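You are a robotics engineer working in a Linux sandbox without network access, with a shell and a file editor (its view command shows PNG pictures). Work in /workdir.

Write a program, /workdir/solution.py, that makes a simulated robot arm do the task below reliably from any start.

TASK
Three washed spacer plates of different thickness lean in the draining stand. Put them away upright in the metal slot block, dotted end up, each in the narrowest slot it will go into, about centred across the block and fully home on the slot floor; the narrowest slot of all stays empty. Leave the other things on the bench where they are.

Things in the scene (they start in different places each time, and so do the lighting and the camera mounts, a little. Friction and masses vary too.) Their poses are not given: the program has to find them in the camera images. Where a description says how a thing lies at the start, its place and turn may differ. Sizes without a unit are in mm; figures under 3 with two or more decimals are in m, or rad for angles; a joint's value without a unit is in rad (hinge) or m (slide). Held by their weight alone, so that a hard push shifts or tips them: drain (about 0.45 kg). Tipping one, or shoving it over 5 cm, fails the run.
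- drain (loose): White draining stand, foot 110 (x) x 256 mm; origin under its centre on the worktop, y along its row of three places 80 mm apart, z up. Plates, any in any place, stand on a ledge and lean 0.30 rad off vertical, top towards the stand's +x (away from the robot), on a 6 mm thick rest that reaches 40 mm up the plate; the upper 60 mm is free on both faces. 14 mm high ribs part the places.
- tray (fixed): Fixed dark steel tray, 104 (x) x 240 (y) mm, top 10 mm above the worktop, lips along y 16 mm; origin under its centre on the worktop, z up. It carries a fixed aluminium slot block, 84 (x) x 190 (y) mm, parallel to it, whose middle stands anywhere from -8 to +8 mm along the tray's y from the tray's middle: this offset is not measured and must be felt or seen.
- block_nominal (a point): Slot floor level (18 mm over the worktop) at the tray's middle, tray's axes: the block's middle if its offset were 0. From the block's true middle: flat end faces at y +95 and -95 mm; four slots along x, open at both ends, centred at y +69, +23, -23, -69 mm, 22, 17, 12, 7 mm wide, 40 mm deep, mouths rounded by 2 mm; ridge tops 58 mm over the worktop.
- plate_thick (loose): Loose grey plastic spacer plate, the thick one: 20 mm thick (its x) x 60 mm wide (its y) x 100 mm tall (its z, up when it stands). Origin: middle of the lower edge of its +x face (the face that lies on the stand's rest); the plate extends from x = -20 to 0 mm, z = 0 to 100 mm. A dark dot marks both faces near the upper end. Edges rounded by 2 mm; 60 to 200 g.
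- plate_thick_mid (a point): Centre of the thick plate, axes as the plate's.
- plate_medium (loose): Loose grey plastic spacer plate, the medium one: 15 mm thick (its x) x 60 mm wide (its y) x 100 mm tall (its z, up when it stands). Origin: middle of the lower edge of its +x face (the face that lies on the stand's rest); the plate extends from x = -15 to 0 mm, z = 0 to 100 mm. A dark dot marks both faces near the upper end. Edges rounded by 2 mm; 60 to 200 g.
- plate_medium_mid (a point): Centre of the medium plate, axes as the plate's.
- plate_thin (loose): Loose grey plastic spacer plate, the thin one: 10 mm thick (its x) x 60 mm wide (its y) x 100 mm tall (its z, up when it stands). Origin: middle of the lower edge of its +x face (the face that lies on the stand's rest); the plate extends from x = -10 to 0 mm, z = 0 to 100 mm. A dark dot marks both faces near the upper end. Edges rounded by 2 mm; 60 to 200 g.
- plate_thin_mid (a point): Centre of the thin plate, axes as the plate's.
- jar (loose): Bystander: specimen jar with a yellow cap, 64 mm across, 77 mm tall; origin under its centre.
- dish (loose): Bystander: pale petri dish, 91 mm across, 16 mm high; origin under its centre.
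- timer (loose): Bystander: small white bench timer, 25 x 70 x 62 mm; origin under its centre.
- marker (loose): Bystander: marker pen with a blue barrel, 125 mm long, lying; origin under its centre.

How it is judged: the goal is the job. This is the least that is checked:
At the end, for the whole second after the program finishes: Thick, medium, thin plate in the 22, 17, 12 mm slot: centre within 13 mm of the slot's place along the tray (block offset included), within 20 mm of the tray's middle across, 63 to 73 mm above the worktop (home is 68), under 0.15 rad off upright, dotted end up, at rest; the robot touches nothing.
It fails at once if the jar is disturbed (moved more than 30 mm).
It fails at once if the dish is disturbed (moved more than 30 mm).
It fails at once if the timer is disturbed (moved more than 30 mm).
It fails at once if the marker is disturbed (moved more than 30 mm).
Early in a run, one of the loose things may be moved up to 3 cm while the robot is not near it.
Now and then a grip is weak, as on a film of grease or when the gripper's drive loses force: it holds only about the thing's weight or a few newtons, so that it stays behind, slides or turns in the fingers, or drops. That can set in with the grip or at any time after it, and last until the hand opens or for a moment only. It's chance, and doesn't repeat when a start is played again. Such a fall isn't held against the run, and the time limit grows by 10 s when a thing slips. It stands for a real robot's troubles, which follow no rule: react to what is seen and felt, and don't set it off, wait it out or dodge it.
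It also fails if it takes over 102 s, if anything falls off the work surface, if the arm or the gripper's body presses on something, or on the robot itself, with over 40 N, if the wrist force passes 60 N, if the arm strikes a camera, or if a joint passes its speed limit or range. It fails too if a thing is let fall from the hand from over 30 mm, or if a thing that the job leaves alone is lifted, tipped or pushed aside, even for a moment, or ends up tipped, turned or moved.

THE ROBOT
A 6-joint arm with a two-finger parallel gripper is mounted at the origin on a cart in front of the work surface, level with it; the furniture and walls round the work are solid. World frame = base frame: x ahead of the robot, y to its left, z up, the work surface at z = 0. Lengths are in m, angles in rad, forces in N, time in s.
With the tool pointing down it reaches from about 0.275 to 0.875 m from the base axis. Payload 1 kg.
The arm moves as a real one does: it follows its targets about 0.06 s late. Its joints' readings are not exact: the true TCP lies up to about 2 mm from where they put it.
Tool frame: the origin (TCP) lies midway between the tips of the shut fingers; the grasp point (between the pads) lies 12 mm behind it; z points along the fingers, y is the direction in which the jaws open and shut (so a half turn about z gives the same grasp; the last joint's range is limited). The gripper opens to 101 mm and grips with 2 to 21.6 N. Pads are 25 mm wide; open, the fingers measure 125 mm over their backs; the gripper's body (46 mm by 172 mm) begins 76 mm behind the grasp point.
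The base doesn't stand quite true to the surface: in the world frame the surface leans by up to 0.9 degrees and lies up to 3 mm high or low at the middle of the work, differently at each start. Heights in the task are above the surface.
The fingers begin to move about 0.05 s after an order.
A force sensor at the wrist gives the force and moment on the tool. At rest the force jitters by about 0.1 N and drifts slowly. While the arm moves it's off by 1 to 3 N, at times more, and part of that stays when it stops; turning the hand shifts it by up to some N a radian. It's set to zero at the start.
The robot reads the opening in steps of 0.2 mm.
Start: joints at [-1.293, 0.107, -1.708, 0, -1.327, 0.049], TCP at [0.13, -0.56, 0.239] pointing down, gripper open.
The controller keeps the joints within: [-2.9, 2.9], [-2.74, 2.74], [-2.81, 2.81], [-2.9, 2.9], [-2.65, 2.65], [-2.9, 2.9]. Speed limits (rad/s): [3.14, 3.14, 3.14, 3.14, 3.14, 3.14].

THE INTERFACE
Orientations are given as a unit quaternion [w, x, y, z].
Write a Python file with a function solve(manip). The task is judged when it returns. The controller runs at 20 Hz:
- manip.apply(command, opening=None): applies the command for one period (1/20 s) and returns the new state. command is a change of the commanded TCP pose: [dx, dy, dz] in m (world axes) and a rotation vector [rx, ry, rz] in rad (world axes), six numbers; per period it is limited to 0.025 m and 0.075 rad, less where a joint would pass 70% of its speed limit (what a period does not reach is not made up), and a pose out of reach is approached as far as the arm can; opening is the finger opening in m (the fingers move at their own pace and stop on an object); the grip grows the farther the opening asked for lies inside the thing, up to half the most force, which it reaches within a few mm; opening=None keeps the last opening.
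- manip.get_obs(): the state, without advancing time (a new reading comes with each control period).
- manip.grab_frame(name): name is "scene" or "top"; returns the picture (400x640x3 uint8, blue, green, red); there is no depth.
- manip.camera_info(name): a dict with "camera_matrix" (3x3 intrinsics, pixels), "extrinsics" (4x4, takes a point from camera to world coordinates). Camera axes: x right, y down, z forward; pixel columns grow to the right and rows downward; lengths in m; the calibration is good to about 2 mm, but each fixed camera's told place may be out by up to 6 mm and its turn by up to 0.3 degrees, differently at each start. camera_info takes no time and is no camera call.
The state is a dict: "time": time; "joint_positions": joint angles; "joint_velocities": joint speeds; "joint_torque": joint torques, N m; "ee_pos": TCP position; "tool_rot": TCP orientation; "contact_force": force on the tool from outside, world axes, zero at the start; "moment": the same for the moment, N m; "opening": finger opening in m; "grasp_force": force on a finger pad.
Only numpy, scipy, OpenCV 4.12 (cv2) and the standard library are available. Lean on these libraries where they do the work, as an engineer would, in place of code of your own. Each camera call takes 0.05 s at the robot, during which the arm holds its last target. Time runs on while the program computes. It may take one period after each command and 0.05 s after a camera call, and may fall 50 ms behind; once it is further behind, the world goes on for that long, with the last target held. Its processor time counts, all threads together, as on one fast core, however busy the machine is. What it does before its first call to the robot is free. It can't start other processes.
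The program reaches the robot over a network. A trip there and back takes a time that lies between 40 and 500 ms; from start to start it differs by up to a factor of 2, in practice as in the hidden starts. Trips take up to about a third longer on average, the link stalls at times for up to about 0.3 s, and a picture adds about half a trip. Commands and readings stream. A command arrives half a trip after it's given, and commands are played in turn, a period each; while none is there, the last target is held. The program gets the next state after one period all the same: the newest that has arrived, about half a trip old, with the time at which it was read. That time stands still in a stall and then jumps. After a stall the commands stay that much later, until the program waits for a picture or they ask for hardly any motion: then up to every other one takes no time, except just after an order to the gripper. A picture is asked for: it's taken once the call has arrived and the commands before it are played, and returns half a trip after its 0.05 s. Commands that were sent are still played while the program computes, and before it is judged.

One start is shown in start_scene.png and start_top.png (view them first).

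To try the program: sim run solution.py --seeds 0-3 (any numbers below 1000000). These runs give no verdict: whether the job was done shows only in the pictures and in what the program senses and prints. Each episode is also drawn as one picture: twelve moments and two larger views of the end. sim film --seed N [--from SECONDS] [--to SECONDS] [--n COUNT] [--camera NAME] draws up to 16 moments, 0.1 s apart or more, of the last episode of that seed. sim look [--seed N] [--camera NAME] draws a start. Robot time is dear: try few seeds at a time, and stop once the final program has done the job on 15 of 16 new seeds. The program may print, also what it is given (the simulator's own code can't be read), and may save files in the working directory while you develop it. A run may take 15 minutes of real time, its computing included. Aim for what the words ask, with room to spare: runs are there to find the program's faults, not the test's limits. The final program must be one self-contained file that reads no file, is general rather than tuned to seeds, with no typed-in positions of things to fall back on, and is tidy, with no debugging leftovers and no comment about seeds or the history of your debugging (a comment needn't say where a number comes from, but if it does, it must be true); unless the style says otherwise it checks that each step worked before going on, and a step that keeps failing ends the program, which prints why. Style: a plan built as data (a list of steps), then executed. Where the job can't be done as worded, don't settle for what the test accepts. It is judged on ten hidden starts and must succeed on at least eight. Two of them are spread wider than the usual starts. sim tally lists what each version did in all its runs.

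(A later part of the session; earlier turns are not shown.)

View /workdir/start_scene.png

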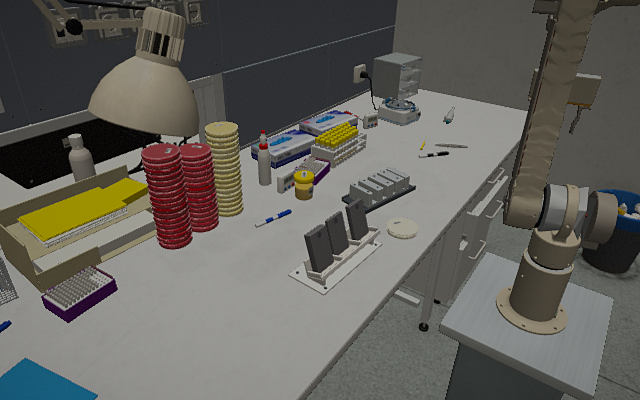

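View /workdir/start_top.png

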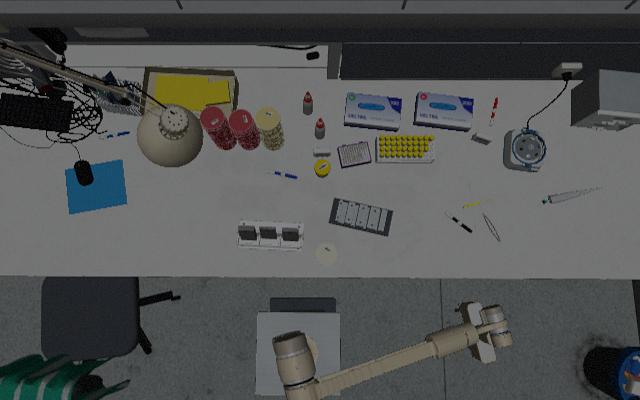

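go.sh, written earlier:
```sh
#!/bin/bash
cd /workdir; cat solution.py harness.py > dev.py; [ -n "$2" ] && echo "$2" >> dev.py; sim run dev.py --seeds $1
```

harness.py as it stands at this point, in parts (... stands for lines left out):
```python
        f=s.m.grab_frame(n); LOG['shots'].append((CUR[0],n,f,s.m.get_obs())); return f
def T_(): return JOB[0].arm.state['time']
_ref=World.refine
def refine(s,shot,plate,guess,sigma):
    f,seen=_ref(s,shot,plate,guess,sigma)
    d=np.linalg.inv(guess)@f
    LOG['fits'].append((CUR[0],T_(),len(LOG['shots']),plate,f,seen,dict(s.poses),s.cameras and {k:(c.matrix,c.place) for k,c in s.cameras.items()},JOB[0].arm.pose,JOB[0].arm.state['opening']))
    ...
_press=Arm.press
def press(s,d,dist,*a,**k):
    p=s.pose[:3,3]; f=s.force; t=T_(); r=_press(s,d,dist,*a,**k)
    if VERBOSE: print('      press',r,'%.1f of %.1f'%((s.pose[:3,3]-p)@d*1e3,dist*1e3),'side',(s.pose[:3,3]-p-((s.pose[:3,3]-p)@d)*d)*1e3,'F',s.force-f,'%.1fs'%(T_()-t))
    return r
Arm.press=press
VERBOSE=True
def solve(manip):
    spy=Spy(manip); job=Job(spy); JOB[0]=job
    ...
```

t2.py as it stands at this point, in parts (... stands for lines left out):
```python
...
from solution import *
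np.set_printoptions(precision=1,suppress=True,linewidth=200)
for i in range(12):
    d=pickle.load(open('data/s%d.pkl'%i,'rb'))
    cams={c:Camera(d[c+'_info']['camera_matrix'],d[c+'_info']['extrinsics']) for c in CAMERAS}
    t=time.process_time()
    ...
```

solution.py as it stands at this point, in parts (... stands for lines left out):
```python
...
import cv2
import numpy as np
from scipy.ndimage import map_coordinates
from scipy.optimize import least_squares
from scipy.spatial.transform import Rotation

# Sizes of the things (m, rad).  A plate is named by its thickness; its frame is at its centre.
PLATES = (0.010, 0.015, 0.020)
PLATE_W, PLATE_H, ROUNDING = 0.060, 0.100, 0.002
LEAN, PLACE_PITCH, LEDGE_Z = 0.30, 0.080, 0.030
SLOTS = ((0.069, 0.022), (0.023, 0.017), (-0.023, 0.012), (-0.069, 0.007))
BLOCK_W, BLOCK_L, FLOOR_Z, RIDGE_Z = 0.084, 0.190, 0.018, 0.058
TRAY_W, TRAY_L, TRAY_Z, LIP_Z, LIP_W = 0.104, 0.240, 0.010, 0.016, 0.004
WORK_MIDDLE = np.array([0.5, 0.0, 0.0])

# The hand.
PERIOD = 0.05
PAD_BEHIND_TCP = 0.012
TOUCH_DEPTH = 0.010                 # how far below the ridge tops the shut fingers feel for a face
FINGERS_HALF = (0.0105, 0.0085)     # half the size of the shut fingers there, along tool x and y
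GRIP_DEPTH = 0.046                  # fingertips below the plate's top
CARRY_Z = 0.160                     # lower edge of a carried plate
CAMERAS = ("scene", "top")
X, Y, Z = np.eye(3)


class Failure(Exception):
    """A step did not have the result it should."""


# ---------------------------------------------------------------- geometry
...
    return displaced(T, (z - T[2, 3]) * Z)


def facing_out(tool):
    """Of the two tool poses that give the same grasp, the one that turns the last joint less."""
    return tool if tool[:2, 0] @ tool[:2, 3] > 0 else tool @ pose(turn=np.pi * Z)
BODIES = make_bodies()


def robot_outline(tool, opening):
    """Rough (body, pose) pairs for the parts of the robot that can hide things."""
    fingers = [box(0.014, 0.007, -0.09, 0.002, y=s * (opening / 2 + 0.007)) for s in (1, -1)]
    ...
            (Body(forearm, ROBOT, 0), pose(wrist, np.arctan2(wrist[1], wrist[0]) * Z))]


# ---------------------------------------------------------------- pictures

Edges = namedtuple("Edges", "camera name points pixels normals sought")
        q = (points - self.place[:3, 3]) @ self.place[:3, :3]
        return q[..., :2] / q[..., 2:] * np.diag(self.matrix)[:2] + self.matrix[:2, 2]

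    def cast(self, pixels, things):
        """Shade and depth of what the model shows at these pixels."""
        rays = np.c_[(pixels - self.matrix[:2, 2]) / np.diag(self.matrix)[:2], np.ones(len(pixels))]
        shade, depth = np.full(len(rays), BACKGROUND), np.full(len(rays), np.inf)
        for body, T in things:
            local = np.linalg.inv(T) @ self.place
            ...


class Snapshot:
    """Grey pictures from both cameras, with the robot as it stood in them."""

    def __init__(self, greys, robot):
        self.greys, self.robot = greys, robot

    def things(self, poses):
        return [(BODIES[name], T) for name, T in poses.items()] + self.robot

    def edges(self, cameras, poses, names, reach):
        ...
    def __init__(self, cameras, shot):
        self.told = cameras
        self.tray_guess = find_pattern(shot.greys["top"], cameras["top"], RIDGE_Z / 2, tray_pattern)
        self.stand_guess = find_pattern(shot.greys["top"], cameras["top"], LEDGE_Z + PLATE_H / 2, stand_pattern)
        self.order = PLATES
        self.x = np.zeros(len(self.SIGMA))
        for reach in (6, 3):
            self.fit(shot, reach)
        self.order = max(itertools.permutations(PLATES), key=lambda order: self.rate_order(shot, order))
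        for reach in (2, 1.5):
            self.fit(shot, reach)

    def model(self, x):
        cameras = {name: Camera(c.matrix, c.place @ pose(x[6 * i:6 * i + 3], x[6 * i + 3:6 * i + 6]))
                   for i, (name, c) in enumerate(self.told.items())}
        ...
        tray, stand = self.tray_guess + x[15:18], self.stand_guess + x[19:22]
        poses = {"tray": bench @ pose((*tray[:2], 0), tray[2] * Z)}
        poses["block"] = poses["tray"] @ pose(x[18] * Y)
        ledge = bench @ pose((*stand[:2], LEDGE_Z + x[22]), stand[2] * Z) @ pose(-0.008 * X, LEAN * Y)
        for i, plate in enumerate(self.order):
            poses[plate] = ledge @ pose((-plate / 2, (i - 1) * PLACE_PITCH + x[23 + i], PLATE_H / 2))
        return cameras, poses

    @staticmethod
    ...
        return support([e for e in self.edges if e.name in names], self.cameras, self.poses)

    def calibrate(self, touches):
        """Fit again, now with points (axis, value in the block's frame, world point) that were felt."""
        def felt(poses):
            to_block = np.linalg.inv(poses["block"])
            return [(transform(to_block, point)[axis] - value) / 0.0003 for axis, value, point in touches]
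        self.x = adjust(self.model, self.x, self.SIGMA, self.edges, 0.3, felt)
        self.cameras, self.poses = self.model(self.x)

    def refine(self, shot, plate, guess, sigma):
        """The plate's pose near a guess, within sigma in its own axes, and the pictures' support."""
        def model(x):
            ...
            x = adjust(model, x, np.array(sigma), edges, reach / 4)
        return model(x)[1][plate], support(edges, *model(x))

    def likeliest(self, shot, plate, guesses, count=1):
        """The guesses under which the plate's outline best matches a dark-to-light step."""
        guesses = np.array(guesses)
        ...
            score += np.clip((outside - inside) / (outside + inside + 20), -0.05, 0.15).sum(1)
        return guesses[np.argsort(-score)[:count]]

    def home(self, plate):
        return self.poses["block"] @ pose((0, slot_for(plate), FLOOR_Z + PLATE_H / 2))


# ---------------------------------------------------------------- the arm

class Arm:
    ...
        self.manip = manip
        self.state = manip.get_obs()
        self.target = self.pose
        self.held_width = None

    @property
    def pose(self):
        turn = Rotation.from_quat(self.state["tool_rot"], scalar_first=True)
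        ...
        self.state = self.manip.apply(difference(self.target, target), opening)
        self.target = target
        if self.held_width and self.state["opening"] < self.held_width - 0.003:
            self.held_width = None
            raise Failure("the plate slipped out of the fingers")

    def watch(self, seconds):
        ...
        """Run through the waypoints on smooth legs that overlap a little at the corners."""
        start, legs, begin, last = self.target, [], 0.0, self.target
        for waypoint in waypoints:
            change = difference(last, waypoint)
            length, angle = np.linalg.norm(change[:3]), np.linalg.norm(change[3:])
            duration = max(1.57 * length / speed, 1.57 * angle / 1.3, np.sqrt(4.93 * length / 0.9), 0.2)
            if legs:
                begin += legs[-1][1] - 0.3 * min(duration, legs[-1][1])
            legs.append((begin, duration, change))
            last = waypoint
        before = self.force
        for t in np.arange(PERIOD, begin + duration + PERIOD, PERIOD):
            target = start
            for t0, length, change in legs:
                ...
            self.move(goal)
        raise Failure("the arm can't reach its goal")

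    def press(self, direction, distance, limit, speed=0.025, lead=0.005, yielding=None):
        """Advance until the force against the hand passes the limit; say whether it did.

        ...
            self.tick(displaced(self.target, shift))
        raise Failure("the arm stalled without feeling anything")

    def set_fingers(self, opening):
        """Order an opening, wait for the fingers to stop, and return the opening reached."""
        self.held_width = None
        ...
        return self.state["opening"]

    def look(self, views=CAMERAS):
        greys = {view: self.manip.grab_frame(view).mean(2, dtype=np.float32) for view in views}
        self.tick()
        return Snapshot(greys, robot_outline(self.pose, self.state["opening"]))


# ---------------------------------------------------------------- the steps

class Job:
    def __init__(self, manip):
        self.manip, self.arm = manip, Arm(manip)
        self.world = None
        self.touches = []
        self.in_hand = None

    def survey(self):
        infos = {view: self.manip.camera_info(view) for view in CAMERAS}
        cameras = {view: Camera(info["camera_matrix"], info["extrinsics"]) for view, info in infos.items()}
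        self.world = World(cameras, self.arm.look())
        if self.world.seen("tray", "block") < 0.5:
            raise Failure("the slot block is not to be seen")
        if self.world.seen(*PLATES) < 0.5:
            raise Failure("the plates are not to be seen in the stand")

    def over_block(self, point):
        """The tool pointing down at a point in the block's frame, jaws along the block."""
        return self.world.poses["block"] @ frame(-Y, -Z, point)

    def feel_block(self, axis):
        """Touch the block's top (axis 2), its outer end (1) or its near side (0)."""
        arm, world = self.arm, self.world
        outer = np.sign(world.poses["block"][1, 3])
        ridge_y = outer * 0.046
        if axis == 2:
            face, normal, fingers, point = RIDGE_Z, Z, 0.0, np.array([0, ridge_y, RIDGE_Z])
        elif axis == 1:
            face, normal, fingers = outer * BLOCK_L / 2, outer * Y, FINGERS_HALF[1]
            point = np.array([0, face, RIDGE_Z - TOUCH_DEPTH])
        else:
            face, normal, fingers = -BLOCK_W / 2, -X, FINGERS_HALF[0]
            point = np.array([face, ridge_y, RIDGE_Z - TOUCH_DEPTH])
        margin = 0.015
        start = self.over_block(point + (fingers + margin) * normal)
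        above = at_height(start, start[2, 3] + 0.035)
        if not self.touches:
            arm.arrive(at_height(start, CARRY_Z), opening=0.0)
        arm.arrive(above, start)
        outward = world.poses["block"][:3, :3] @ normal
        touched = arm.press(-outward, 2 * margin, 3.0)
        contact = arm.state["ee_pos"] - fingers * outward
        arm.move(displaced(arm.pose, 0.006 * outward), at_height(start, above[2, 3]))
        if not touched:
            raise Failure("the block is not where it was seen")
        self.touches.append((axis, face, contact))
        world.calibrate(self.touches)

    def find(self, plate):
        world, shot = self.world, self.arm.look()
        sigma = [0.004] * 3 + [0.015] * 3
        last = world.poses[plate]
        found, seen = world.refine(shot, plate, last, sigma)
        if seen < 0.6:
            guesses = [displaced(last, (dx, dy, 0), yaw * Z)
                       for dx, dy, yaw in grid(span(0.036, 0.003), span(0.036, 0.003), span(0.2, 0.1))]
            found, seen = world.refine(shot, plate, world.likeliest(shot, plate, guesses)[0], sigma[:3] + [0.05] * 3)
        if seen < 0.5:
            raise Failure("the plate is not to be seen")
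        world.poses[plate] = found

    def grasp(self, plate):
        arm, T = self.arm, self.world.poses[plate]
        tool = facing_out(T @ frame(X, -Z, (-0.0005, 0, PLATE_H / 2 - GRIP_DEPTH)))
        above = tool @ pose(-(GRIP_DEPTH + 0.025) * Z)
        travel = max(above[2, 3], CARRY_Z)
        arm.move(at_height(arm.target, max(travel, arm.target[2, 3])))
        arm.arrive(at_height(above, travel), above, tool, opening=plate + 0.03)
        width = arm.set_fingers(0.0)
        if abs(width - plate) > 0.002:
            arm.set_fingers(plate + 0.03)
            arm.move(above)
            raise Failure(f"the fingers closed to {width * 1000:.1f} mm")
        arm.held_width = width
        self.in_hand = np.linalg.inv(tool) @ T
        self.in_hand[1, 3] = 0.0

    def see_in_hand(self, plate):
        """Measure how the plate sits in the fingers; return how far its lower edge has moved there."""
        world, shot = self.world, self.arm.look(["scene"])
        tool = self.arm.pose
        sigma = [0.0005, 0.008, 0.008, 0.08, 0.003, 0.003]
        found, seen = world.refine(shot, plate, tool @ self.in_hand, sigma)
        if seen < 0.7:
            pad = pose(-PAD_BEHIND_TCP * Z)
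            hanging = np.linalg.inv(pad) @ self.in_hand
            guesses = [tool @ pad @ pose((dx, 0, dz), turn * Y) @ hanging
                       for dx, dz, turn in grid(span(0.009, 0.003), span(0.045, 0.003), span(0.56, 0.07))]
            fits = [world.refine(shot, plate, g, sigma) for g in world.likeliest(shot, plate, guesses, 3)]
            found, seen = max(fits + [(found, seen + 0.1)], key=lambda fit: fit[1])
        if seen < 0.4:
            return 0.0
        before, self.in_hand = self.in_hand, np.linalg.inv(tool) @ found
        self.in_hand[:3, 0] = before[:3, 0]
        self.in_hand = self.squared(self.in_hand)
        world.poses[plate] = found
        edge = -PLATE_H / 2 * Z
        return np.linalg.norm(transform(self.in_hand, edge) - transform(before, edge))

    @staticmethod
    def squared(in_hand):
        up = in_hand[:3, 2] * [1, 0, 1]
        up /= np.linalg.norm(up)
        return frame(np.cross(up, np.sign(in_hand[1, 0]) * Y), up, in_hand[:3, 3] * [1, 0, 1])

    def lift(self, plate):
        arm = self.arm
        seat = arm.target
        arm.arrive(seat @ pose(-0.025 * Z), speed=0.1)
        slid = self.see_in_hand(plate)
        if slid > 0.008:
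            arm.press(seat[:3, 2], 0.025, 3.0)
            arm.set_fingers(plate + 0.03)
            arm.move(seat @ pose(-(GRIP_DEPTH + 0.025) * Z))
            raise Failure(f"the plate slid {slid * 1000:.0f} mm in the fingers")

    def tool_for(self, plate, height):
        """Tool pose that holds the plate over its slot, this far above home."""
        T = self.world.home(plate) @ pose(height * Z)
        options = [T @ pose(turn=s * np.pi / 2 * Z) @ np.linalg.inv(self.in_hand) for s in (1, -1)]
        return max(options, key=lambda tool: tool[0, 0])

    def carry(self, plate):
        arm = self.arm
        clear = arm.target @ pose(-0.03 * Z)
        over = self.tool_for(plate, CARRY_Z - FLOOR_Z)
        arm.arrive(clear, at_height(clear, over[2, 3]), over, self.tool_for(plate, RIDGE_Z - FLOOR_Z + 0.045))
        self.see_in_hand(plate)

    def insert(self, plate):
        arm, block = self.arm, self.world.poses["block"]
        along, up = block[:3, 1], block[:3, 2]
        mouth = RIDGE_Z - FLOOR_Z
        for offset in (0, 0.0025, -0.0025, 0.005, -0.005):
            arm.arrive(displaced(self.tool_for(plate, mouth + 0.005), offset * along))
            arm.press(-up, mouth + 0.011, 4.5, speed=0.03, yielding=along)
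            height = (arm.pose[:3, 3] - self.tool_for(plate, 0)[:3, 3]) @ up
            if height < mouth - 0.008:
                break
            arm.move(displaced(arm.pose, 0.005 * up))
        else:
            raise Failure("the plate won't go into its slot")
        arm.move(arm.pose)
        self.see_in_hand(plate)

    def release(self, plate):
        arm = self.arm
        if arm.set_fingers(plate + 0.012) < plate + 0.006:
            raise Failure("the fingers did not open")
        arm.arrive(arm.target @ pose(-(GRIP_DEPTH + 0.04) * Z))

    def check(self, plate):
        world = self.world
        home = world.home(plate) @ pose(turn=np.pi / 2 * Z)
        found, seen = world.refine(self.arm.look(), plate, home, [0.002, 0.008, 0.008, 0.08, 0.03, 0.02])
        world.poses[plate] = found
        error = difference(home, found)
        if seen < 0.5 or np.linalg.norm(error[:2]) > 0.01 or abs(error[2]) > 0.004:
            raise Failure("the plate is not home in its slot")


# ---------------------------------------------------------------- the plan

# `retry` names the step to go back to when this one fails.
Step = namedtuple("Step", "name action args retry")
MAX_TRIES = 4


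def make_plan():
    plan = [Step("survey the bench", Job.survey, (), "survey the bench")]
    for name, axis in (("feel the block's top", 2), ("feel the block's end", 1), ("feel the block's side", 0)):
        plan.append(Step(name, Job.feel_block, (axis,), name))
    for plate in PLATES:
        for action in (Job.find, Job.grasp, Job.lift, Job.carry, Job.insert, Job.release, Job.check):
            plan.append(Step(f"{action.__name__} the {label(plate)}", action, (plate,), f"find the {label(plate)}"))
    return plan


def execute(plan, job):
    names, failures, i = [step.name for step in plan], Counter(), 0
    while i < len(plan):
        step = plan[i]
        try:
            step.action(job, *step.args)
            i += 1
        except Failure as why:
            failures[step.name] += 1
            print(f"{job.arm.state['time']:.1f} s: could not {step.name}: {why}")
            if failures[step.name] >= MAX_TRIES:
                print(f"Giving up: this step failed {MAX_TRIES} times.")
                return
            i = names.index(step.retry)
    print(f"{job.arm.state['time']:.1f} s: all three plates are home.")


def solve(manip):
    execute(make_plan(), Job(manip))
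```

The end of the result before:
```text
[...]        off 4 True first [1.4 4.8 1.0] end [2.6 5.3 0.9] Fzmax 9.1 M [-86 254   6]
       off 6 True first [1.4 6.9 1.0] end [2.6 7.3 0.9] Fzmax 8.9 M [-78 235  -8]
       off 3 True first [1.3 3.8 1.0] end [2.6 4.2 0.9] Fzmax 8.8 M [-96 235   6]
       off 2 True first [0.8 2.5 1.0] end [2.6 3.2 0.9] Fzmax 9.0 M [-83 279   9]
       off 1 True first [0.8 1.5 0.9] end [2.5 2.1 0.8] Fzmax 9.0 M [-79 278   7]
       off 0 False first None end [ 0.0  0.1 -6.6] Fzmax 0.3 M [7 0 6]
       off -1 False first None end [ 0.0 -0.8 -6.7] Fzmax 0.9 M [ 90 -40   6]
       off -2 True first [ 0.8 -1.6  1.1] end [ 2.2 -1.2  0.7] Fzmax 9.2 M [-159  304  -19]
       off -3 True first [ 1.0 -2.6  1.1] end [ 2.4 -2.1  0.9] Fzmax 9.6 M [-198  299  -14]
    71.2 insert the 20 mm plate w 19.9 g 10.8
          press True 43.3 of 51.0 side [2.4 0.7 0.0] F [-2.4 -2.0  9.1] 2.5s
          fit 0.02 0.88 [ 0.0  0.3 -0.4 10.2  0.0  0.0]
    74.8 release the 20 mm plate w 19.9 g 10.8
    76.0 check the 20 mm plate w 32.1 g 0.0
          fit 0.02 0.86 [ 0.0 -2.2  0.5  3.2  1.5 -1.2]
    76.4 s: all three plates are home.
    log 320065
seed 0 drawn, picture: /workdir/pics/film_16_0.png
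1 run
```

```bash
cd /workdir; cat > kin.py <<'E'
import pickle
from solution import *
S=[t[3] for k in (320065,340836) for t in pickle.load(open('data/r%d.pkl'%k,'rb'))['ticks'][::15]]
def fk(q,p):
    T=pose((0,0,p[0]),q[0]*Z)@pose((p[1],p[2],0),q[1]*Y)@pose((p[3],0,p[4]),-q[2]*Y)
    f=T[:3,2]
    T=T@pose((p[5],0,p[6]),q[3]*Z*sg[0])@pose((0,0,0),-q[4]*Y)@pose((p[7],p[8],p[9]),q[5]*Z*sg[1])
    return T,f
for sg in grid((1,-1),(1,-1)):
    r=least_squares(lambda p:np.concatenate([fk(s['joint_positions'],p)[0][:3,3]-s['ee_pos'] for s in S]),[.2,0,0,0,.5,0,.4,0,0,.3])
    D=[Rotation.from_matrix(fk(s['joint_positions'],r.x)[0][:3,:3].T@Rotation.from_quat(s['tool_rot'],scalar_first=True).as_matrix()).as_matrix() for s in S]
    print(sg,r.x.round(4),np.std(r.fun),np.mean(D,0).round(2).tolist())
Q=np.array([s['joint_positions'] for s in S]);print(Q.min(0),Q.max(0))
E
python3 kin.py
```

```text
(1, 1) [ 0.2654  0.      0.0127  0.      0.4095 -0.      0.5468  0.     -0.0409
  0.3021] 5.431945281184254e-11 [[-1.0, -0.0, -0.0], [0.0, -1.0, -0.0], [-0.0, -0.0, 1.0]]
(1, -1) [ 0.2654  0.      0.0127  0.      0.4095 -0.      0.5468  0.     -0.0409
  0.3021] 5.431945281184254e-11 [[-0.41, 0.2, -0.0], [-0.2, -0.41, 0.0], [-0.0, -0.0, 1.0]]
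(-1, 1) [ 0.2188 -0.0074 -0.0674 -0.0012  0.3883 -0.022   0.5409 -0.0059  0.0429
  0.2568] 0.007749537788010154 [[-1.0, 0.01, -0.01], [-0.01, -1.0, 0.01], [-0.01, 0.01, 1.0]]
(-1, -1) [ 0.2188 -0.0074 -0.0674 -0.0012  0.3883 -0.022   0.5409 -0.0059  0.0429
  0.2568] 0.007749537788010154 [[-0.41, 0.2, 0.01], [-0.2, -0.41, 0.01], [-0.01, 0.01, 1.0]]
[-1.29313164 -0.53239593 -2.3087602  -0.08060374 -1.60825384 -1.43835736] [ 0.67081439  0.58679932 -1.29762255  0.08565696 -0.93563688  1.59162054]
```

```bash
cd /workdir; cp solution.py v1.py; python3 - <<'E'
s=open('solution.py').read()
def rep(a,b,cnt=1):
    global s
    assert s.count(a)==cnt,(a,s.count(a)); s=s.replace(a,b)
def between(a,b,new):
    global s
    i=s.index(a); j=s.index(b,i) if b else len(s); s=s[:i]+new+s[j:]
rep("import least_squares","import differential_evolution, least_squares")
between("# Sizes of the things","class Failure",'''# Sizes of the things (m, rad).  A plate is named by its thickness; its frame is at its centre.
PLATES = (0.020, 0.015, 0.010)
PLATE_W, PLATE_H, ROUNDING, DOT_Z = 0.060, 0.100, 0.002, 0.038
LEAN, PLACE_PITCH, LEDGE_Z = 0.30, 0.080, 0.030
SLOTS = ((0.069, 0.022), (0.023, 0.017), (-0.023, 0.012), (-0.069, 0.007))
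BLOCK_W, BLOCK_L, FLOOR_Z, RIDGE_Z = 0.084, 0.190, 0.018, 0.058
SLOT_DEPTH = RIDGE_Z - FLOOR_Z
TRAY_W, TRAY_L, TRAY_Z, LIP_Z, LIP_W = 0.104, 0.240, 0.010, 0.016, 0.004
WORK_MIDDLE = np.array([0.5, 0.0, 0.0])

# The robot.  Link lengths are fitted to its joint and TCP readings.
PERIOD = 0.05
SHOULDER_Z, UPPER_ARM, FOREARM, WRIST_TO_TCP = 0.265, 0.410, 0.547, 0.302
PAD_HALF, PAD_BEHIND_TCP, FINGER_THICK, FINGER_LENGTH = 0.0125, 0.012, 0.012, 0.088
TOUCH_DEPTH = 0.010         # how far below the ridge tops the shut fingers feel for a face
SHUT_HALF = 0.0089          # half the thickness of the shut fingers at that depth
GRIP_DEPTH = 0.040          # fingertips below the top of a plate held by its faces
TRAVEL_Z = 0.160            # height at which the fingertips, or a plate's lower edge, cross the bench
CAMERAS = ("scene", "top")
X, Y, Z = np.eye(3)


''')
between("def facing_out","def grid",'''def upright(tool):
    """The tool swung the shortest way to point straight down."""
    axis = np.cross(tool[:3, 2], -Z)
    sine = np.linalg.norm(axis)
    return displaced(tool, 0, axis / max(sine, 1e-9) * np.arctan2(sine, -tool[2, 2]))


def wrist_angles(tool):
    """Roughly the sizes of the last three joints' angles at a tool pose; None if out of reach."""
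    wrist = transform(tool, -WRIST_TO_TCP * Z) - SHOULDER_Z * Z
    reach = np.linalg.norm(wrist)
    if not 0.24 < reach < 0.94:
        return None
    out = wrist * [1, 1, 0] / np.hypot(*wrist[:2])
    pitch = np.arccos((FOREARM ** 2 + reach ** 2 - UPPER_ARM ** 2) / (2 * FOREARM * reach)) - np.arcsin(wrist[2] / reach)
    forearm = np.cos(pitch) * out - np.sin(pitch) * Z
    hinge = np.cross(forearm, tool[:3, 2])
    hinge /= np.linalg.norm(hinge) + 1e-9
    return np.arccos([hinge @ np.cross(Z, out), forearm @ tool[:3, 2], -hinge @ tool[:3, 1]])


def route(start, goal, z):
    """Waypoints at height z from above start to above goal that keep the last joint in its range."""
    def turn_from_outward(tool):
        tool = upright(tool)
        return np.angle(complex(*tool[:2, 0]) / complex(*tool[:2, 3]))
    a, b = at_height(start, z), at_height(goal, z)
    points = [a]
    if a[2, 2] > -0.9:
        points.append(upright(a))
    if abs(turn_from_outward(a) - turn_from_outward(b)) > 2.0:
        middle = (a[:3, 3] + b[:3, 3]) / 2
        yaw = np.arctan2(middle[1], middle[0]) + (turn_from_outward(a) + turn_from_outward(b)) / 2
        points.append(pose(middle, yaw * Z) @ pose(turn=np.pi * X))
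    if b[2, 2] > -0.9:
        points.append(upright(b))
    return points + [b]


''')
between("def robot_outline","# ---------------------------------------------------------------- pictures",'''# The stand's rest and its ribbed ledge, in the frame of the corner between them.
STAND = [box(0.003, 0.125, -0.02, 0.040, x=0.003), box(0.021, 0.125, -0.02, 0.014, x=-0.021)]


def hand_boxes(opening):
    fingers = [box(PAD_HALF, FINGER_THICK / 2, -FINGER_LENGTH, 0, y=s * (opening + FINGER_THICK) / 2) for s in (1, -1)]
    return fingers + [box(0.023, 0.086, -0.17, -FINGER_LENGTH), box(0.03, 0.03, -0.26, -0.17),
                      box(0.06, 0.06, -0.35, -0.26)]


def hand_points(opening):
    """Points that fill the hand, in the tool's frame."""
    fills = [np.stack(np.meshgrid(*np.linspace(low, high, 9).T), -1) for low, high in hand_boxes(opening)]
    return np.reshape(fills, (-1, 3))


def robot_outline(tool, opening):
    """Rough (body, pose) pairs for the parts of the robot that can hide things."""
    hand = [corners + [[-0.002], [0.002]] for corners in hand_boxes(opening)]
    wrist = transform(tool, -WRIST_TO_TCP * Z)
    reach = np.hypot(*wrist[:2])
    forearm = [box(reach / 2, 0.06, -0.03, 0.18, x=-reach / 2)]
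    return [(Body(hand, ROBOT, 0), tool),
            (Body(forearm, ROBOT, 0), pose(wrist, np.arctan2(wrist[1], wrist[0]) * Z))]


''')
rep('''    def cast(self, pixels, things):
        """Shade and depth of what the model shows at these pixels."""
        rays = np.c_[(pixels - self.matrix[:2, 2]) / np.diag(self.matrix)[:2], np.ones(len(pixels))]
''','''    def rays(self, pixels):
        return np.c_[(pixels - self.matrix[:2, 2]) / np.diag(self.matrix)[:2], np.ones(len(pixels))]

    def silhouette(self, things, shape, grow):
        """Mask of the pixels that these (body, pose) pairs cover, grown by some pixels."""
        mask = np.zeros(shape, np.uint8)
        for body, T in things:
            for corners in body.boxes:
                pixels = self.project(transform(T, list(grid(*corners.T))))
                cv2.fillConvexPoly(mask, cv2.convexHull(np.int32(pixels.round())), 1)
        return cv2.dilate(mask, np.ones((2 * grow + 1,) * 2)) > 0

    def cast(self, pixels, things):
        """Shade and depth of what the model shows at these pixels."""
        rays = self.rays(pixels)
''')
between('''    """Grey pictures from both''',"    def things",'''    """Pictures by camera name, with the robot as it stood in them."""

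    def __init__(self, pictures, robot):
        self.pictures, self.robot = pictures, robot
        self.greys = {view: cv2.transform(np.float32(p), np.full((1, 3), 1 / 3)) for view, p in pictures.items()}

    def coloured(self, view, hues=(0, 180)):
        hsv = cv2.cvtColor(self.pictures[view], cv2.COLOR_BGR2HSV)
        return cv2.inRange(hsv, (hues[0], 130, 50), (hues[1], 255, 255)) > 0

''')
rep('''        for reach in (2, 1.5):
            self.fit(shot, reach)
''','''        for reach in (2, 1.5):
            self.fit(shot, reach)
        self.without_plates = {view: self.paint_out_plates(view, grey) for view, grey in shot.greys.items()}
''')
rep('''        ledge = bench @ pose((*stand[:2], LEDGE_Z + x[22]), stand[2] * Z) @ pose(-0.008 * X, LEAN * Y)
        for i, plate in enumerate(self.order):
            poses[plate] = ledge @ pose((-plate / 2, (i - 1) * PLACE_PITCH + x[23 + i], PLATE_H / 2))
''','''        poses["stand"] = bench @ pose((*stand[:2], LEDGE_Z + x[22]), stand[2] * Z) @ pose(turn=LEAN * Y)
        for i, plate in enumerate(self.order):
            poses[plate] = poses["stand"] @ pose((-plate / 2, (i - 1) * PLACE_PITCH + x[23 + i], PLATE_H / 2))
''')
rep("for name, T in poses.items()] + self.robot","for name, T in poses.items() if name in BODIES] + self.robot")
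between("    def refine(self","    def likeliest",'''    def refine(self, shot, plate, guess, sigma, pivot=None):
        """The plate's pose within sigma of a guess (in the pivot's frame), and the pictures' support."""
        pivot = guess if pivot is None else pivot
        offset = np.linalg.inv(pivot) @ guess

        def model(x):
            return self.cameras, {**self.poses, plate: pivot @ pose(x[:3], x[3:]) @ offset}
        x = np.zeros(6)
        for reach in (2.5, 1.5):
            edges = shot.edges(*model(x), [plate], reach)
            x = adjust(model, x, np.array(sigma), edges, reach / 4)
        return model(x)[1][plate], support(edges, *model(x))

''')
between("    def home(self","# ---------------------------------------------------------------- the arm",'''    def paint_out_plates(self, view, grey):
        plates = [(BODIES[plate], self.poses[plate]) for plate in PLATES]
        inner, outer = (self.cameras[view].silhouette(plates, grey.shape, grow) for grow in (2, 12))
        return np.where(inner, np.median(grey[outer & ~inner]), grey)

    def evidence(self, shot, view, plate):
        """Per pixel: up to +1 where something grey and dark is new, -1 where not, 0 where it wouldn't show."""
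        camera, grey = self.cameras[view], shot.greys[view]
        ratio = (grey + 5) / (self.without_plates[view] + 5)
        score = np.clip((0.85 - ratio / np.median(ratio[::4, ::4])) / 0.06, -1, 1)
        score[shot.coloured(view)] = -1
        fixed = camera.silhouette([(BODIES[name], self.poses[name]) for name in ("tray", "block")], grey.shape, 0)
        others = camera.silhouette([(BODIES[p], self.poses[p]) for p in PLATES if p != plate], grey.shape, 1)
        score[others | (fixed & (score < 0))] = 0
        return score

    def search(self, shot, plate):
        """Look for a plate that may lie anyhow, anywhere on the bench; return its pose and support."""
        maps = {view: self.evidence(shot, view, plate) for view in shot.greys}
        top = self.cameras["top"]
        area = top.silhouette([(Body([box(0.3, 0.62, 0, 0.001)], DARK, 0), pose(WORK_MIDDLE))], maps["top"].shape, 0)
        area &= ~top.silhouette(shot.robot, area.shape, 2)
        blobs = cv2.morphologyEx(np.uint8(area & (maps["top"] > 0)), cv2.MORPH_OPEN, np.ones((3, 3)))
        count, _, stats, centres = cv2.connectedComponentsWithStats(blobs)
        best = (None, 0.0)
        for blob in 1 + np.argsort(-stats[1:count, cv2.CC_STAT_AREA])[:3]:
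            for attempt in range(2):
                guess = self.cover_blob(maps, plate, centres[blob], attempt)
                for sigma in ([0.01] * 3 + [0.2] * 3, [0.003] * 3 + [0.05] * 3):
                    guess, seen = self.refine(shot, plate, guess, sigma)
                best = max(best, (guess, seen), key=lambda fit: fit[1])
                if seen > 0.7:
                    return self.dot_up(shot, plate, guess), seen
        return best if best[0] is None else (self.dot_up(shot, plate, best[0]), best[1])

    def cover_blob(self, maps, plate, pixel, rng):
        """The plate pose, near the top camera's ray through a pixel, whose silhouettes gather most evidence."""
        eye = self.cameras["top"].place[:3, 3]
        ray = self.cameras["top"].place[:3, :3] @ self.cameras["top"].rays(pixel[None])[0]
        size = np.array([plate, PLATE_W, PLATE_H])
        faces = []
        for k in range(3):
            counts = np.where(np.arange(3) == k, 1, (2, 5, 8))
            faces.append(np.array(list(grid(*[(np.arange(n) + 0.5) / n - 0.5 for n in counts]))) * size)

        def placed(x):
            turns = Rotation.from_euler("ZYZ", x[3:].T).as_matrix()
            half_height = np.abs(turns[:, 2]) @ size / 2
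            return turns, eye + np.outer((half_height + x[2] - eye[2]) / ray[2], ray) + x[:3].T * [1, 1, 0]

        def cost(x):
            turns, centres = placed(x)
            total = 0.0
            for view, score in maps.items():
                camera = self.cameras[view]
                to_eye = camera.place[:3, 3] - centres
                distance = np.linalg.norm(to_eye, axis=1)
                for k, face in enumerate(faces):
                    facing = (turns[:, :, k] * to_eye).sum(1) / distance
                    middle = centres + turns[:, :, k] * np.sign(facing)[:, None] * size[k] / 2
                    pixels = camera.project(face @ turns.transpose(0, 2, 1) + middle[:, None])
                    total = total - sample(score, pixels).mean(1) * np.abs(facing) / size[k]
            return total
        bounds = [(-0.035, 0.035)] * 2 + [(-0.004, 0.075), (-np.pi, np.pi), (0, np.pi / 2 + 0.1), (-np.pi / 2, np.pi / 2)]
        random = np.random.default_rng(rng)
        start = random.uniform(*np.transpose(bounds), (120, 6))
        start[:30, :3] *= [0.3, 0.3, 0.05]                  # a quarter start flat on the bench
        start[:30, 4:] = np.pi / 2, 0
        x = differential_evolution(cost, bounds, init=start, maxiter=70, tol=0.004, recombination=0.9, rng=random,
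                                   strategy="randtobest1bin", vectorized=True, updating="deferred", polish=False).x
        turns, centres = placed(x[:, None])
        return frame(turns[0, :, 1], turns[0, :, 2], centres[0])

    def dot_up(self, shot, plate, T):
        """T, or T turned end for end, whichever has the dark dot at +z."""
        darker = 0.0
        spot = np.array(list(grid([0], span(0.003, 0.003), span(0.003, 0.003))))
        others = shot.things({name: pose_ for name, pose_ in self.poses.items() if name != plate})
        for view, grey in shot.greys.items():
            camera = self.cameras[view]
            eye = transform(np.linalg.inv(T), camera.place[:3, 3])
            for end in (1, -1):
                points = transform(T, [spot + (np.sign(eye[0]) * plate / 2, y, end * DOT_Z) for y in (0, -0.016, 0.016)])
                pixels = camera.project(points)
                hidden = camera.cast(pixels[:, 4], others)[1] < (points[:, 4] - camera.place[:3, 3]) @ camera.place[:3, 2]
                if not hidden.any():
                    level = sample(grey, pixels).mean(1)
                    darker += end * (1 - level[0] / level[1:].min()) * abs(eye[0]) / np.linalg.norm(eye)
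        return T if darker + 0.02 * T[2, 2] > 0 else T @ pose(turn=np.pi * X)

    def home(self, plate):
        return self.poses["block"] @ pose((0, slot_for(plate), FLOOR_Z + PLATE_H / 2), np.pi / 2 * Z)

    def is_home(self, plate):
        error = np.linalg.inv(self.home(plate)) @ self.poses[plate]
        return (np.abs(error[:3, 3]) < (0.007, 0.010, 0.004)).all() and error[2, 2] > np.cos(0.1)

    def collides(self, plate, points, shot=None):
        """Whether these points are in the bench or a thing, or, by a top picture, in the jar or the marker."""
        slack = 0.002
        solids = [(BODIES[name].boxes if name in BODIES else STAND, T) for name, T in self.poses.items() if name != plate]
        for boxes, T in solids + [([box(2, 2, -1, 0)], self.bench(self.x))]:
            local = transform(np.linalg.inv(T), points)
            if any(((local > low + slack) & (local < high - slack)).all(1).any() for low, high in boxes):
                return True
        for hues, height in (((18, 35), 0.085), ((100, 125), 0.02)) if shot else ():
            mask = cv2.dilate(np.uint8(shot.coloured("top", hues)), np.ones((3, 3)))
            if sample(mask, self.cameras["top"].project(points[points[:, 2] < height])).any():
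                return True
        return False


# ---------------------------------------------------------------- grasps

# `in_hand` is the plate's pose in the tool's frame; `spin` turns it round in its slot.
Grasp = namedtuple("Grasp", "in_hand width opening spin")


def grasp_options(plate):
    """(cost, tool pose in the plate's frame, width): by the faces, or by the edges for a lying plate."""
    for angle in span(0.9, 0.3):
        pad = pose((0, 0, PLATE_H / 2 - GRIP_DEPTH + PAD_BEHIND_TCP), angle * X)
        yield abs(angle), pad @ frame(X, -Z, -PAD_BEHIND_TCP * Z), plate
    for angle, side in grid((0.5, 0.7, 0.85, 1.0, 1.15, 1.3), (1, -1)):
        along = np.array([side * np.sin(angle), 0, -np.cos(angle)])
        tip = (side * (plate / 2 - 0.001 - PAD_HALF * np.cos(angle)), 0, 0.018)
        yield 1 + abs(angle - 0.85), frame(Y, along, tip), PLATE_W


def choose_grasp(world, plate, shot):
    """The easiest grasp that the arm can take and, without a regrip, bring home."""
    def strain(tool):
        angles = wrist_angles(tool)
        if angles is None or tool[2, 2] > -0.25 or angles[0] > 1.8 or not 0.4 < angles[1] < 2.4 or angles[2] > 2.6:
            return np.inf
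        beyond_work = transform(tool, -WRIST_TO_TCP * Z)[0] - WORK_MIDDLE[0] - 0.2
        return 0.05 * angles[2] + 5 * max(beyond_work, 0)
    options = []
    for (cost, grip, width), flip, spin in grid(grasp_options(plate), (0, np.pi), (0, np.pi)):
        grip = grip @ pose(turn=flip * Z)
        take, put = world.poses[plate] @ grip, world.home(plate) @ pose(turn=spin * Z) @ grip
        if take[2, 2] < -0.6:
            cost += strain(take) + strain(put) + 0.3 * max(-put[1, 2], 0)     # a lean to +y blocks the scene camera
            options.append((cost, grip, width, spin, take, put))
    for cost, grip, width, spin, take, put in sorted(options, key=lambda option: option[0]):
        if np.isfinite(cost) and not world.collides(plate, transform(put, hand_points(width + 0.012))):
            for opening in width + np.array([0.03, 0.018, 0.01]):
                if not any(world.collides(plate, transform(take, hand_points(w)), shot) for w in (opening, width)):
                    return Grasp(np.linalg.inv(grip), width, opening, spin)
    raise Failure("it lies so that no grasp can bring it home")


''')
rep('''        self.held_width = None

    @property''','''        self.start = self.pose
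        self.held_width = None

    @property''')
rep('''            change = difference(last, waypoint)
            length, angle = np.linalg.norm(change[:3]), np.linalg.norm(change[3:])
''','''            change = difference(last, waypoint)
            length, angle = np.linalg.norm(change[:3]), np.linalg.norm(change[3:])
            if legs and length < 1e-4 and angle < 1e-3:
                continue
''')
rep("for t in np.arange(PERIOD, begin + duration + PERIOD, PERIOD):","for t in np.arange(PERIOD, begin + legs[-1][1] + PERIOD, PERIOD):")
between("    def press(self","    def set_fingers",'''    def press(self, direction, distance, limit, speed=0.025, yielding=None, zero=None):
        """Advance until the force against the hand passes the limit; say whether it did, and the forces felt.

        The target never leads the last reading by more than `lead`, which bounds the force however
        late the readings come.  Along `yielding` the hand gives way to side forces.
        """
        lead = 0.005
        zero = self.mean_force() if zero is None else zero
        origin, sent, pushed, loads = self.target[:3, 3], 0.0, 0, []
        deadline = self.state["time"] + 3 + 4 * distance / speed
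        while self.state["time"] < deadline:
            gone = (self.state["ee_pos"] - origin) @ direction
            loads.append(self.force - zero)
            pushed = pushed + 1 if -loads[-1] @ direction > limit else 0
            if pushed >= 2 or gone > distance - 0.0007:
                return pushed >= 2, np.array(loads)
            step = np.clip(min(gone + lead, distance + lead / 2) - sent, 0, speed * PERIOD)
            sent += step
            shift = step * direction
            if yielding is not None:
                side = loads[-1] @ yielding
                shift = shift + yielding * np.clip(side - np.clip(side, -1.5, 1.5), -3, 3) * 5e-5
            self.tick(displaced(self.target, shift))
        return True, np.array(loads)

''')
between("        greys = {view: self.manip","# ---------------------------------------------------------------- the steps",'''        pictures = {view: self.manip.grab_frame(view) for view in views}
        self.tick()
        return Snapshot(pictures, robot_outline(self.pose, self.state["opening"]))

    def park(self):
        """Go back to where the arm started, clear of both cameras' view of the bench."""
        if np.linalg.norm(difference(self.target, self.start)) > 0.05:
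            self.move(*route(self.target, self.start, max(self.target[2, 3], TRAVEL_Z)), self.start, speed=0.5)


''')
between("class Job:",None,'''class Job:
    def __init__(self, manip):
        self.manip, self.arm = manip, Arm(manip)
        self.world = None
        self.touches = []
        self.untouched, self.done = set(PLATES), set()
        self.grip = None
        self.way_out = None         # direction in which the held plate comes free

    def survey(self):
        infos = {view: self.manip.camera_info(view) for view in CAMERAS}
        cameras = {view: Camera(info["camera_matrix"], info["extrinsics"]) for view, info in infos.items()}
        self.world = World(cameras, self.arm.look())
        if self.world.seen("tray", "block") < 0.5:
            raise Failure("the slot block is not to be seen")
        if self.world.seen(*PLATES) < 0.5:
            raise Failure("the plates are not to be seen in the stand")

    def feel_block(self, normal, point, fingers):
        """Touch a face of the block at a point; the shut fingers reach `fingers` beyond the TCP that way."""
        arm, block = self.arm, self.world.poses["block"]
        margin = 0.014
        start = block @ frame(-Y, -Z, point + (fingers + margin) * normal)
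        above = at_height(start, block[2, 3] + RIDGE_Z + 0.025)
        if not self.touches:
            arm.arrive(at_height(start, TRAVEL_Z), opening=0.0, speed=0.5)
        arm.arrive(above, start)
        outward = block[:3, :3] @ normal
        touched, _ = arm.press(-outward, 2 * margin, 3.0)
        contact = arm.state["ee_pos"] - fingers * outward
        arm.move(displaced(arm.pose, 0.006 * outward), above)
        if not touched:
            raise Failure("the block is not where it was seen")
        self.touches.append((normal, normal @ point, contact))
        self.world.calibrate(self.touches)

    def follow_stand(self, shot, plate):
        """Find a plate that is still in its place, though the stand may have been moved."""
        world = self.world
        last = world.poses[plate]
        found, seen = world.refine(shot, plate, last, [0.004] * 3 + [0.015] * 3)
        if seen < 0.65:
            guesses = [displaced(last, (dx, dy, 0), yaw * Z)
                       for dx, dy, yaw in grid(span(0.039, 0.003), span(0.039, 0.003), span(0.2, 0.1))]
            found, seen = world.refine(shot, plate, world.likeliest(shot, plate, guesses)[0], [0.004] * 3 + [0.05] * 3)
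            if seen > 0.65:
                for name in ["stand", *self.untouched]:
                    world.poses[name] = found @ np.linalg.inv(last) @ world.poses[name]
        return found, seen

    def find(self, plate):
        arm, world = self.arm, self.world
        seen, overview = 0.0, None
        if plate in self.untouched:
            found, seen = self.follow_stand(arm.look(), plate)
        elif world.poses[plate][2, 2] > 0.8:
            found, seen = world.refine(arm.look(), plate, world.poses[plate], [0.004] * 3 + [0.05] * 3)
        if seen < 0.65:
            arm.park()
            overview = arm.look()
            found, seen = world.refine(overview, plate, world.home(plate), [0.002, 0.008, 0.004, 0.05, 0.03, 0.02])
            if seen < 0.7:
                found, seen = max((found, seen), world.search(overview, plate), key=lambda fit: fit[1])
        if seen < 0.5:
            raise Failure("it is not to be seen")
        world.poses[plate] = found
        if world.is_home(plate):
            self.done.add(plate)
        else:
            self.grip = choose_grasp(world, plate, overview)

    def approach(self, plate):
        arm, world = self.arm, self.world
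        T = world.poses[plate]
        above = T @ np.linalg.inv(self.grip.in_hand) @ pose(-(GRIP_DEPTH + 0.02) * Z)
        height = max(above[2, 3], arm.target[2, 3], TRAVEL_Z)
        arm.arrive(*route(arm.target, above, height), above, opening=self.grip.opening, speed=0.5)
        if plate in self.untouched:
            found, seen = world.refine(arm.look(["scene"]), plate, T, [0.002] * 3 + [0.01] * 3)
            if seen < 0.4 or np.linalg.norm(found[:3, 3] - T[:3, 3]) > 0.004:
                arm.park()
                raise Failure("it has moved")

    def let_go(self, opening):
        """Open the fingers and draw them back, clear of the plate."""
        arm = self.arm
        if arm.set_fingers(opening) < opening - 0.006:
            arm.held_width = self.grip.width
            raise Failure("the fingers did not open")
        back = arm.target @ pose(-(GRIP_DEPTH + 0.015) * Z)
        arm.move(back, at_height(back, max(back[2, 3], TRAVEL_Z)))

    def grasp(self, plate):
        arm, grip, T = self.arm, self.grip, self.world.poses[plate]
        tool = T @ np.linalg.inv(grip.in_hand)
        self.untouched.discard(plate)
        self.way_out = T[:3, 2] if T[2, 2] > 0.9 else Z
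        if grip.width == plate and T[2, 2] > 0.9:
            arm.arrive(tool)
        else:
            arm.arrive(tool @ pose(-0.01 * Z))
            if arm.press(tool[:3, 2], 0.013, 3.0)[0]:
                arm.arrive(displaced(arm.pose, 0.0015 * Z))
        width = arm.set_fingers(0.0)
        if abs(width - grip.width) > 0.002:
            self.let_go(grip.opening)
            raise Failure(f"the fingers closed to {width * 1000:.1f} mm")
        arm.held_width = width

    def see_in_hand(self, plate):
        """Measure how the plate sits in the fingers; return how far its lower edge has moved there."""
        world, before = self.world, self.grip.in_hand
        shot = self.arm.look(["scene"] if self.grip.width == plate else CAMERAS)
        tool = self.arm.pose
        pad = tool @ pose(-PAD_BEHIND_TCP * Z)
        sigma = [0.008, 1e-5, 0.008, 1e-4, 0.1, 1e-4]
        found, seen = world.refine(shot, plate, tool @ before, sigma, pad)
        if seen < 0.75:
            hanging = pose(PAD_BEHIND_TCP * Z) @ before
            shifts = span(0.045, 0.003) if self.grip.width == plate else span(0.009, 0.003)
            guesses = [pad @ pose((dx, 0, dz), turn * Y) @ hanging
                       for dx, dz, turn in grid(span(0.009, 0.003), shifts, span(0.84, 0.07))]
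            fits = [world.refine(shot, plate, g, sigma, pad) for g in world.likeliest(shot, plate, guesses, 4)]
            other = max(fits, key=lambda fit: fit[1])
            if other[1] > seen + 0.1:
                found, seen = other
        if seen < 0.45:
            return 0.0
        self.grip = self.grip._replace(in_hand=np.linalg.inv(tool) @ found)
        return np.linalg.norm((self.grip.in_hand - before) @ [0, 0, -PLATE_H / 2, 1])

    def lift(self, plate):
        """Raise the plate a little and, if the grip is not holding, set it down again."""
        arm, rise = self.arm, 0.02
        arm.arrive(displaced(arm.target, rise * self.way_out), speed=0.1)
        slid = self.see_in_hand(plate)
        squeeze = arm.state["grasp_force"]
        if squeeze < 5 or (slid > 0.008 and self.grip.width == plate):
            arm.press(-self.way_out, rise, 2.5)
            arm.move(arm.pose)
            self.let_go(self.grip.opening)
            raise Failure(f"the grip is weak ({squeeze:.1f} N, slid {slid * 1000:.0f} mm)")

    def tool_for(self, plate, height):
        """Tool pose that holds the plate over its slot, this far above home."""
        return self.world.home(plate) @ pose(height * Z, self.grip.spin * Z) @ np.linalg.inv(self.grip.in_hand)

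    def carry(self, plate):
        arm = self.arm
        clear = displaced(arm.target, 0.03 * self.way_out)
        hover = self.tool_for(plate, SLOT_DEPTH + 0.05)
        self.way_out = Z
        arm.arrive(clear, *route(clear, hover, self.tool_for(plate, TRAVEL_Z - FLOOR_Z)[2, 3]), hover)
        if self.see_in_hand(plate) > 0.008 and self.grip.width != plate:
            arm.arrive(self.tool_for(plate, SLOT_DEPTH + 0.05))
            self.see_in_hand(plate)

    def height_over_home(self, plate):
        return (self.arm.pose[:3, 3] - self.tool_for(plate, 0)[:3, 3]) @ self.world.poses["block"][:3, 2]

    def enter_slot(self, plate):
        """Try the slot's mouth at small sideways steps until the plate goes in; return the free force."""
        arm, block = self.arm, self.world.poses["block"]
        along, up = block[:3, 1], block[:3, 2]
        mouth, gap = SLOT_DEPTH, 0.005
        for offset in 0.0014 * np.array([0, -1, 1, -2, 2, -3, 3, -4, 4]):
            arm.arrive(displaced(self.tool_for(plate, mouth + gap), offset * along))
            zero = arm.mean_force()
            blocked, loads = arm.press(-up, gap + 0.007, 3.0, zero=zero)
            drag = loads[-4:].mean(0)
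            if not blocked and drag @ up < 1.0 + 0.7 * abs(drag @ along):
                return zero
            # A weak grip lets a blocked plate slide up in the fingers, so go by where the hand got to.
            mouth = self.height_over_home(plate)
            arm.move(displaced(arm.pose, gap * up))
        raise Failure("it won't go into the slot")

    def insert(self, plate):
        arm, block = self.arm, self.world.poses["block"]
        along, up = block[:3, 1], block[:3, 2]
        zero = self.enter_slot(plate)
        depth = (arm.target[:3, 3] - self.tool_for(plate, -0.005)[:3, 3]) @ up
        limit = 4.5 if self.grip.width == plate else 7.0
        landed, _ = arm.press(-up, max(depth, 0.002), limit, speed=0.04, yielding=along, zero=zero)
        height = self.height_over_home(plate)
        arm.move(arm.pose)
        if landed and height > 0.008:
            raise Failure(f"it stops {height * 1000:.0f} mm above the slot's floor")
        if not landed and not self.feels_wall(along):
            raise Failure("it slid up in the fingers instead of going in")

    def feels_wall(self, along):
        """Whether the held plate is stopped sideways, as it is inside a slot."""
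        arm = self.arm
        middle = arm.target
        stopped, _ = arm.press(along, 0.004, 3.0, speed=0.012)
        pried_open = arm.state["opening"] > arm.held_width + 0.001
        arm.move(middle)
        return stopped or pried_open

    def release(self, plate):
        self.let_go(self.grip.width + 0.012)

    def check(self, plate):
        world = self.world
        shot = self.arm.look(["scene"])
        world.poses[plate], seen = world.refine(shot, plate, world.home(plate), [0.001, 0.008, 0.008, 0.08, 0.02, 0.01])
        if seen < 0.5 or not world.is_home(plate):
            self.arm.park()
            raise Failure("it is not seen to be home")
        self.done.add(plate)


# ---------------------------------------------------------------- the plan

# After a failure the plan goes on from step `retry`, or from `retry_holding` if a plate is in the hand.
# The steps for a plate are skipped once that plate is home.
Step = namedtuple("Step", "name action args retry retry_holding plate", defaults=(None, None))
MAX_FAILURES = 4


def make_plan():
    side_z = RIDGE_Z - TOUCH_DEPTH
    ridge_y = (SLOTS[0][0] + SLOTS[1][0]) / 2
    plan = [Step("survey the bench", Job.survey, (), "survey the bench")]
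    for face, normal, point, fingers in (("top", Z, (0, 0, RIDGE_Z), 0.0),
                                         ("side", -X, (-BLOCK_W / 2, ridge_y, side_z), PAD_HALF),
                                         ("end", Y, (0, BLOCK_L / 2, side_z), SHUT_HALF)):
        name = f"feel the block's {face}"
        plan.append(Step(name, Job.feel_block, (normal, np.array(point), fingers), name))
    for plate in PLATES:
        for action, retry_holding in ((Job.find, Job.find), (Job.approach, Job.find), (Job.grasp, Job.release),
                                      (Job.lift, Job.carry), (Job.carry, Job.carry), (Job.insert, Job.carry),
                                      (Job.release, Job.release), (Job.check, Job.find)):
            name, retry, retry_holding = (f"{a.__name__} the {label(plate)}" for a in (action, Job.find, retry_holding))
            plan.append(Step(name, action, (plate,), retry, retry_holding, plate))
    return plan


def execute(plan, job):
    names, failures, i = [step.name for step in plan], Counter(), 0
    while i < len(plan):
        step = plan[i]
        try:
            if step.plate not in job.done:
                step.action(job, *step.args)
            i += 1
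        except Failure as why:
            failures[step.name] += 1
            print(f"{job.arm.state['time']:.1f} s: could not {step.name}: {why}")
            if failures[step.name] >= MAX_FAILURES:
                print(f"Giving up: this step has failed {MAX_FAILURES} times.")
                return
            i = names.index(step.retry_holding if job.arm.held_width else step.retry)
    print(f"{job.arm.state['time']:.1f} s: all three plates are home.")


def solve(manip):
    execute(make_plan(), Job(manip))
''')
rep('''now with points (axis, value in the block's frame, world point) that were felt."""''','''now with touches: (a face's normal and distance in the block's frame, world point)."""''')
rep("[(transform(to_block, point)[axis] - value) / 0.0003 for axis, value, point in touches]","[(transform(to_block, point) @ normal - distance) / 0.0003 for normal, distance, point in touches]")
rep('''        self.stand_guess = find_pattern(shot.greys["top"], cameras["top"], LEDGE_Z + PLATE_H / 2, stand_pattern)
''','''        self.stand_guess = find_pattern(shot.greys["top"], cameras["top"], LEDGE_Z + PLATE_H / 2, stand_pattern)
        self.stand_guess[0] -= 0.008        # the leaning plates' middles lie beyond their feet
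''')
open('solution.py','w').write(s)
h=open('harness.py').read()
h=h.replace("def refine(s,shot,plate,guess,sigma):\n    f,seen=_ref(s,shot,plate,guess,sigma)","def refine(s,shot,plate,guess,sigma,pivot=None):\n    f,seen=_ref(s,shot,plate,guess,sigma,pivot)")
h=h.replace(",p)[a]-v",",p)@a-v").replace("print('      press',r,","print('      press',r[0],'drag',r[1][-4:].mean(0),")
h=h.replace("VERBOSE=True","""_cg=choose_grasp
def choose_grasp(w,p,shot):
    if shot: print('      pose',w.poses[p][:3,3]*1e3,'x',w.poses[p][:3,0].round(2).tolist(),'z',w.poses[p][:3,2].round(2).tolist())
    g=_cg(w,p,shot)
    if shot or g.opening<p+.029 or g.width!=p or g.in_hand[2,2]>-.99: print('      grasp',g.width,g.opening,'zz %.2f'%g.in_hand[2,2],wrist_angles(w.poses[p]@np.linalg.inv(g.in_hand)),wrist_angles(w.home(p)@pose(turn=g.spin*Z)@np.linalg.inv(g.in_hand)))
    return g
VERBOSE=True""")
open('harness.py','w').write(h)
E
cat > t3.py <<'E'
# offline test of search + dot + grasp choice: plates painted into real pictures
import pickle,time,sys
from solution import *
np.set_printoptions(precision=2,suppress=True,linewidth=200)
rng=np.random.default_rng(1); out=[]
def paint(img,cam,t,T,base):
    big=cv2.resize(img,None,fx=4,fy=4,interpolation=cv2.INTER_NEAREST); h=np.array([t,.06,.1])/2-.0005
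    eye=transform(np.linalg.inv(T),cam.place[:3,3])
    def poly(p,v): cv2.fillConvexPoly(big,cv2.convexHull(np.int32(((cam.project(transform(T,p))+.5)*4-.5)*16)),(v,v,v),shift=4)
    C=np.array(list(grid(*[(-a,a) for a in h])))
    for k in range(3):
        s=np.sign(eye[k]); v=base*(.38+.22*max(s*T[2,k],0)); poly(C[C[:,k]*s>0],v)
        if k==0: a=np.linspace(0,6.3,16); poly(np.c_[a*0+s*h[0],.006*np.cos(a),.038+.006*np.sin(a)],v*.72)
    return np.clip(cv2.resize(big,None,fx=.25,fy=.25,interpolation=cv2.INTER_AREA)+rng.normal(0,1,img.shape),0,255).astype(np.uint8)
for i in range(12):
    d=pickle.load(open('data/s%d.pkl'%i,'rb'))
    cams={c:Camera(d[c+'_info']['camera_matrix'],d[c+'_info']['extrinsics']) for c in CAMERAS}
    w=World(cams,Snapshot({c:d[c][0] for c in CAMERAS},[])); P0=dict(w.poses)
    for p in PLATES:
        g=choose_grasp(w,p,None); assert g.width==p and g.in_hand[2,2]<-.99 and g.opening>p+.029,(i,g)
    for k in range(4):
        p=PLATES[rng.integers(3)]; w.poses=dict(P0)
        pics={}
        while 1:
            pitch,roll=[(0,0),(0,0),(rng.uniform(-.5,.5),rng.uniform(-.2,.2)),(0,np.pi/2)][k]
            R=Rotation.from_euler('ZYZ',[rng.uniform(-3.2,3.2),np.pi/2+pitch,roll]).as_matrix()
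            T=w.bench(w.x)@frame(R[:,1],R[:,2],(rng.uniform(.38,.62),rng.uniform(-.4,.25),np.abs(R[2])@[p,.06,.1]/2))
            pts=transform(T,np.array(list(grid(*[span(a/2,.005) for a in(p,.06,.1)]))))
            if not w.collides(p,pts+[0,0,.003]) and not w.collides(p,pts+[0,0,.03]) and all(np.linalg.norm(T[:2,3]-P0[q][:2,3])>.09 for q in PLATES): break
        for c in CAMERAS:
            img=d[c][1].copy(); m=w.cameras[c].silhouette([(BODIES[p],P0[p])],img.shape[:2],1)&~w.cameras[c].silhouette([(BODIES[q],P0[q]) for q in PLATES if q!=p],img.shape[:2],0)
            base=np.median(w.without_plates[c][m]); img[m]=base; pics[c]=paint(img,w.cameras[c],p,T,base)
        sh=Snapshot(pics,[]); t=time.process_time(); f,seen=w.search(sh,p); t=time.process_time()-t
        w.poses[p]=f; t2=time.process_time()
        try: g=choose_grasp(w,p,sh); gs='w %.3f zz %.2f op %.3f'%(g.width,g.in_hand[2,2],g.opening)
        except Failure as e: gs='NONE'
        print(i,k,p,'seen %.2f t %.2f %.2f'%(seen,t,time.process_time()-t2),'dp %.1f'%(np.linalg.norm(f[:3,3]-T[:3,3])*1e3),'dz %.2f dx %.2f'%(np.arccos(min(1,f[:3,2]@T[:3,2])),np.arccos(min(1,abs(f[:3,0]@T[:3,0])))),gs,T[:3,2])
E
OMP_NUM_THREADS=1 python3 t3.py
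```

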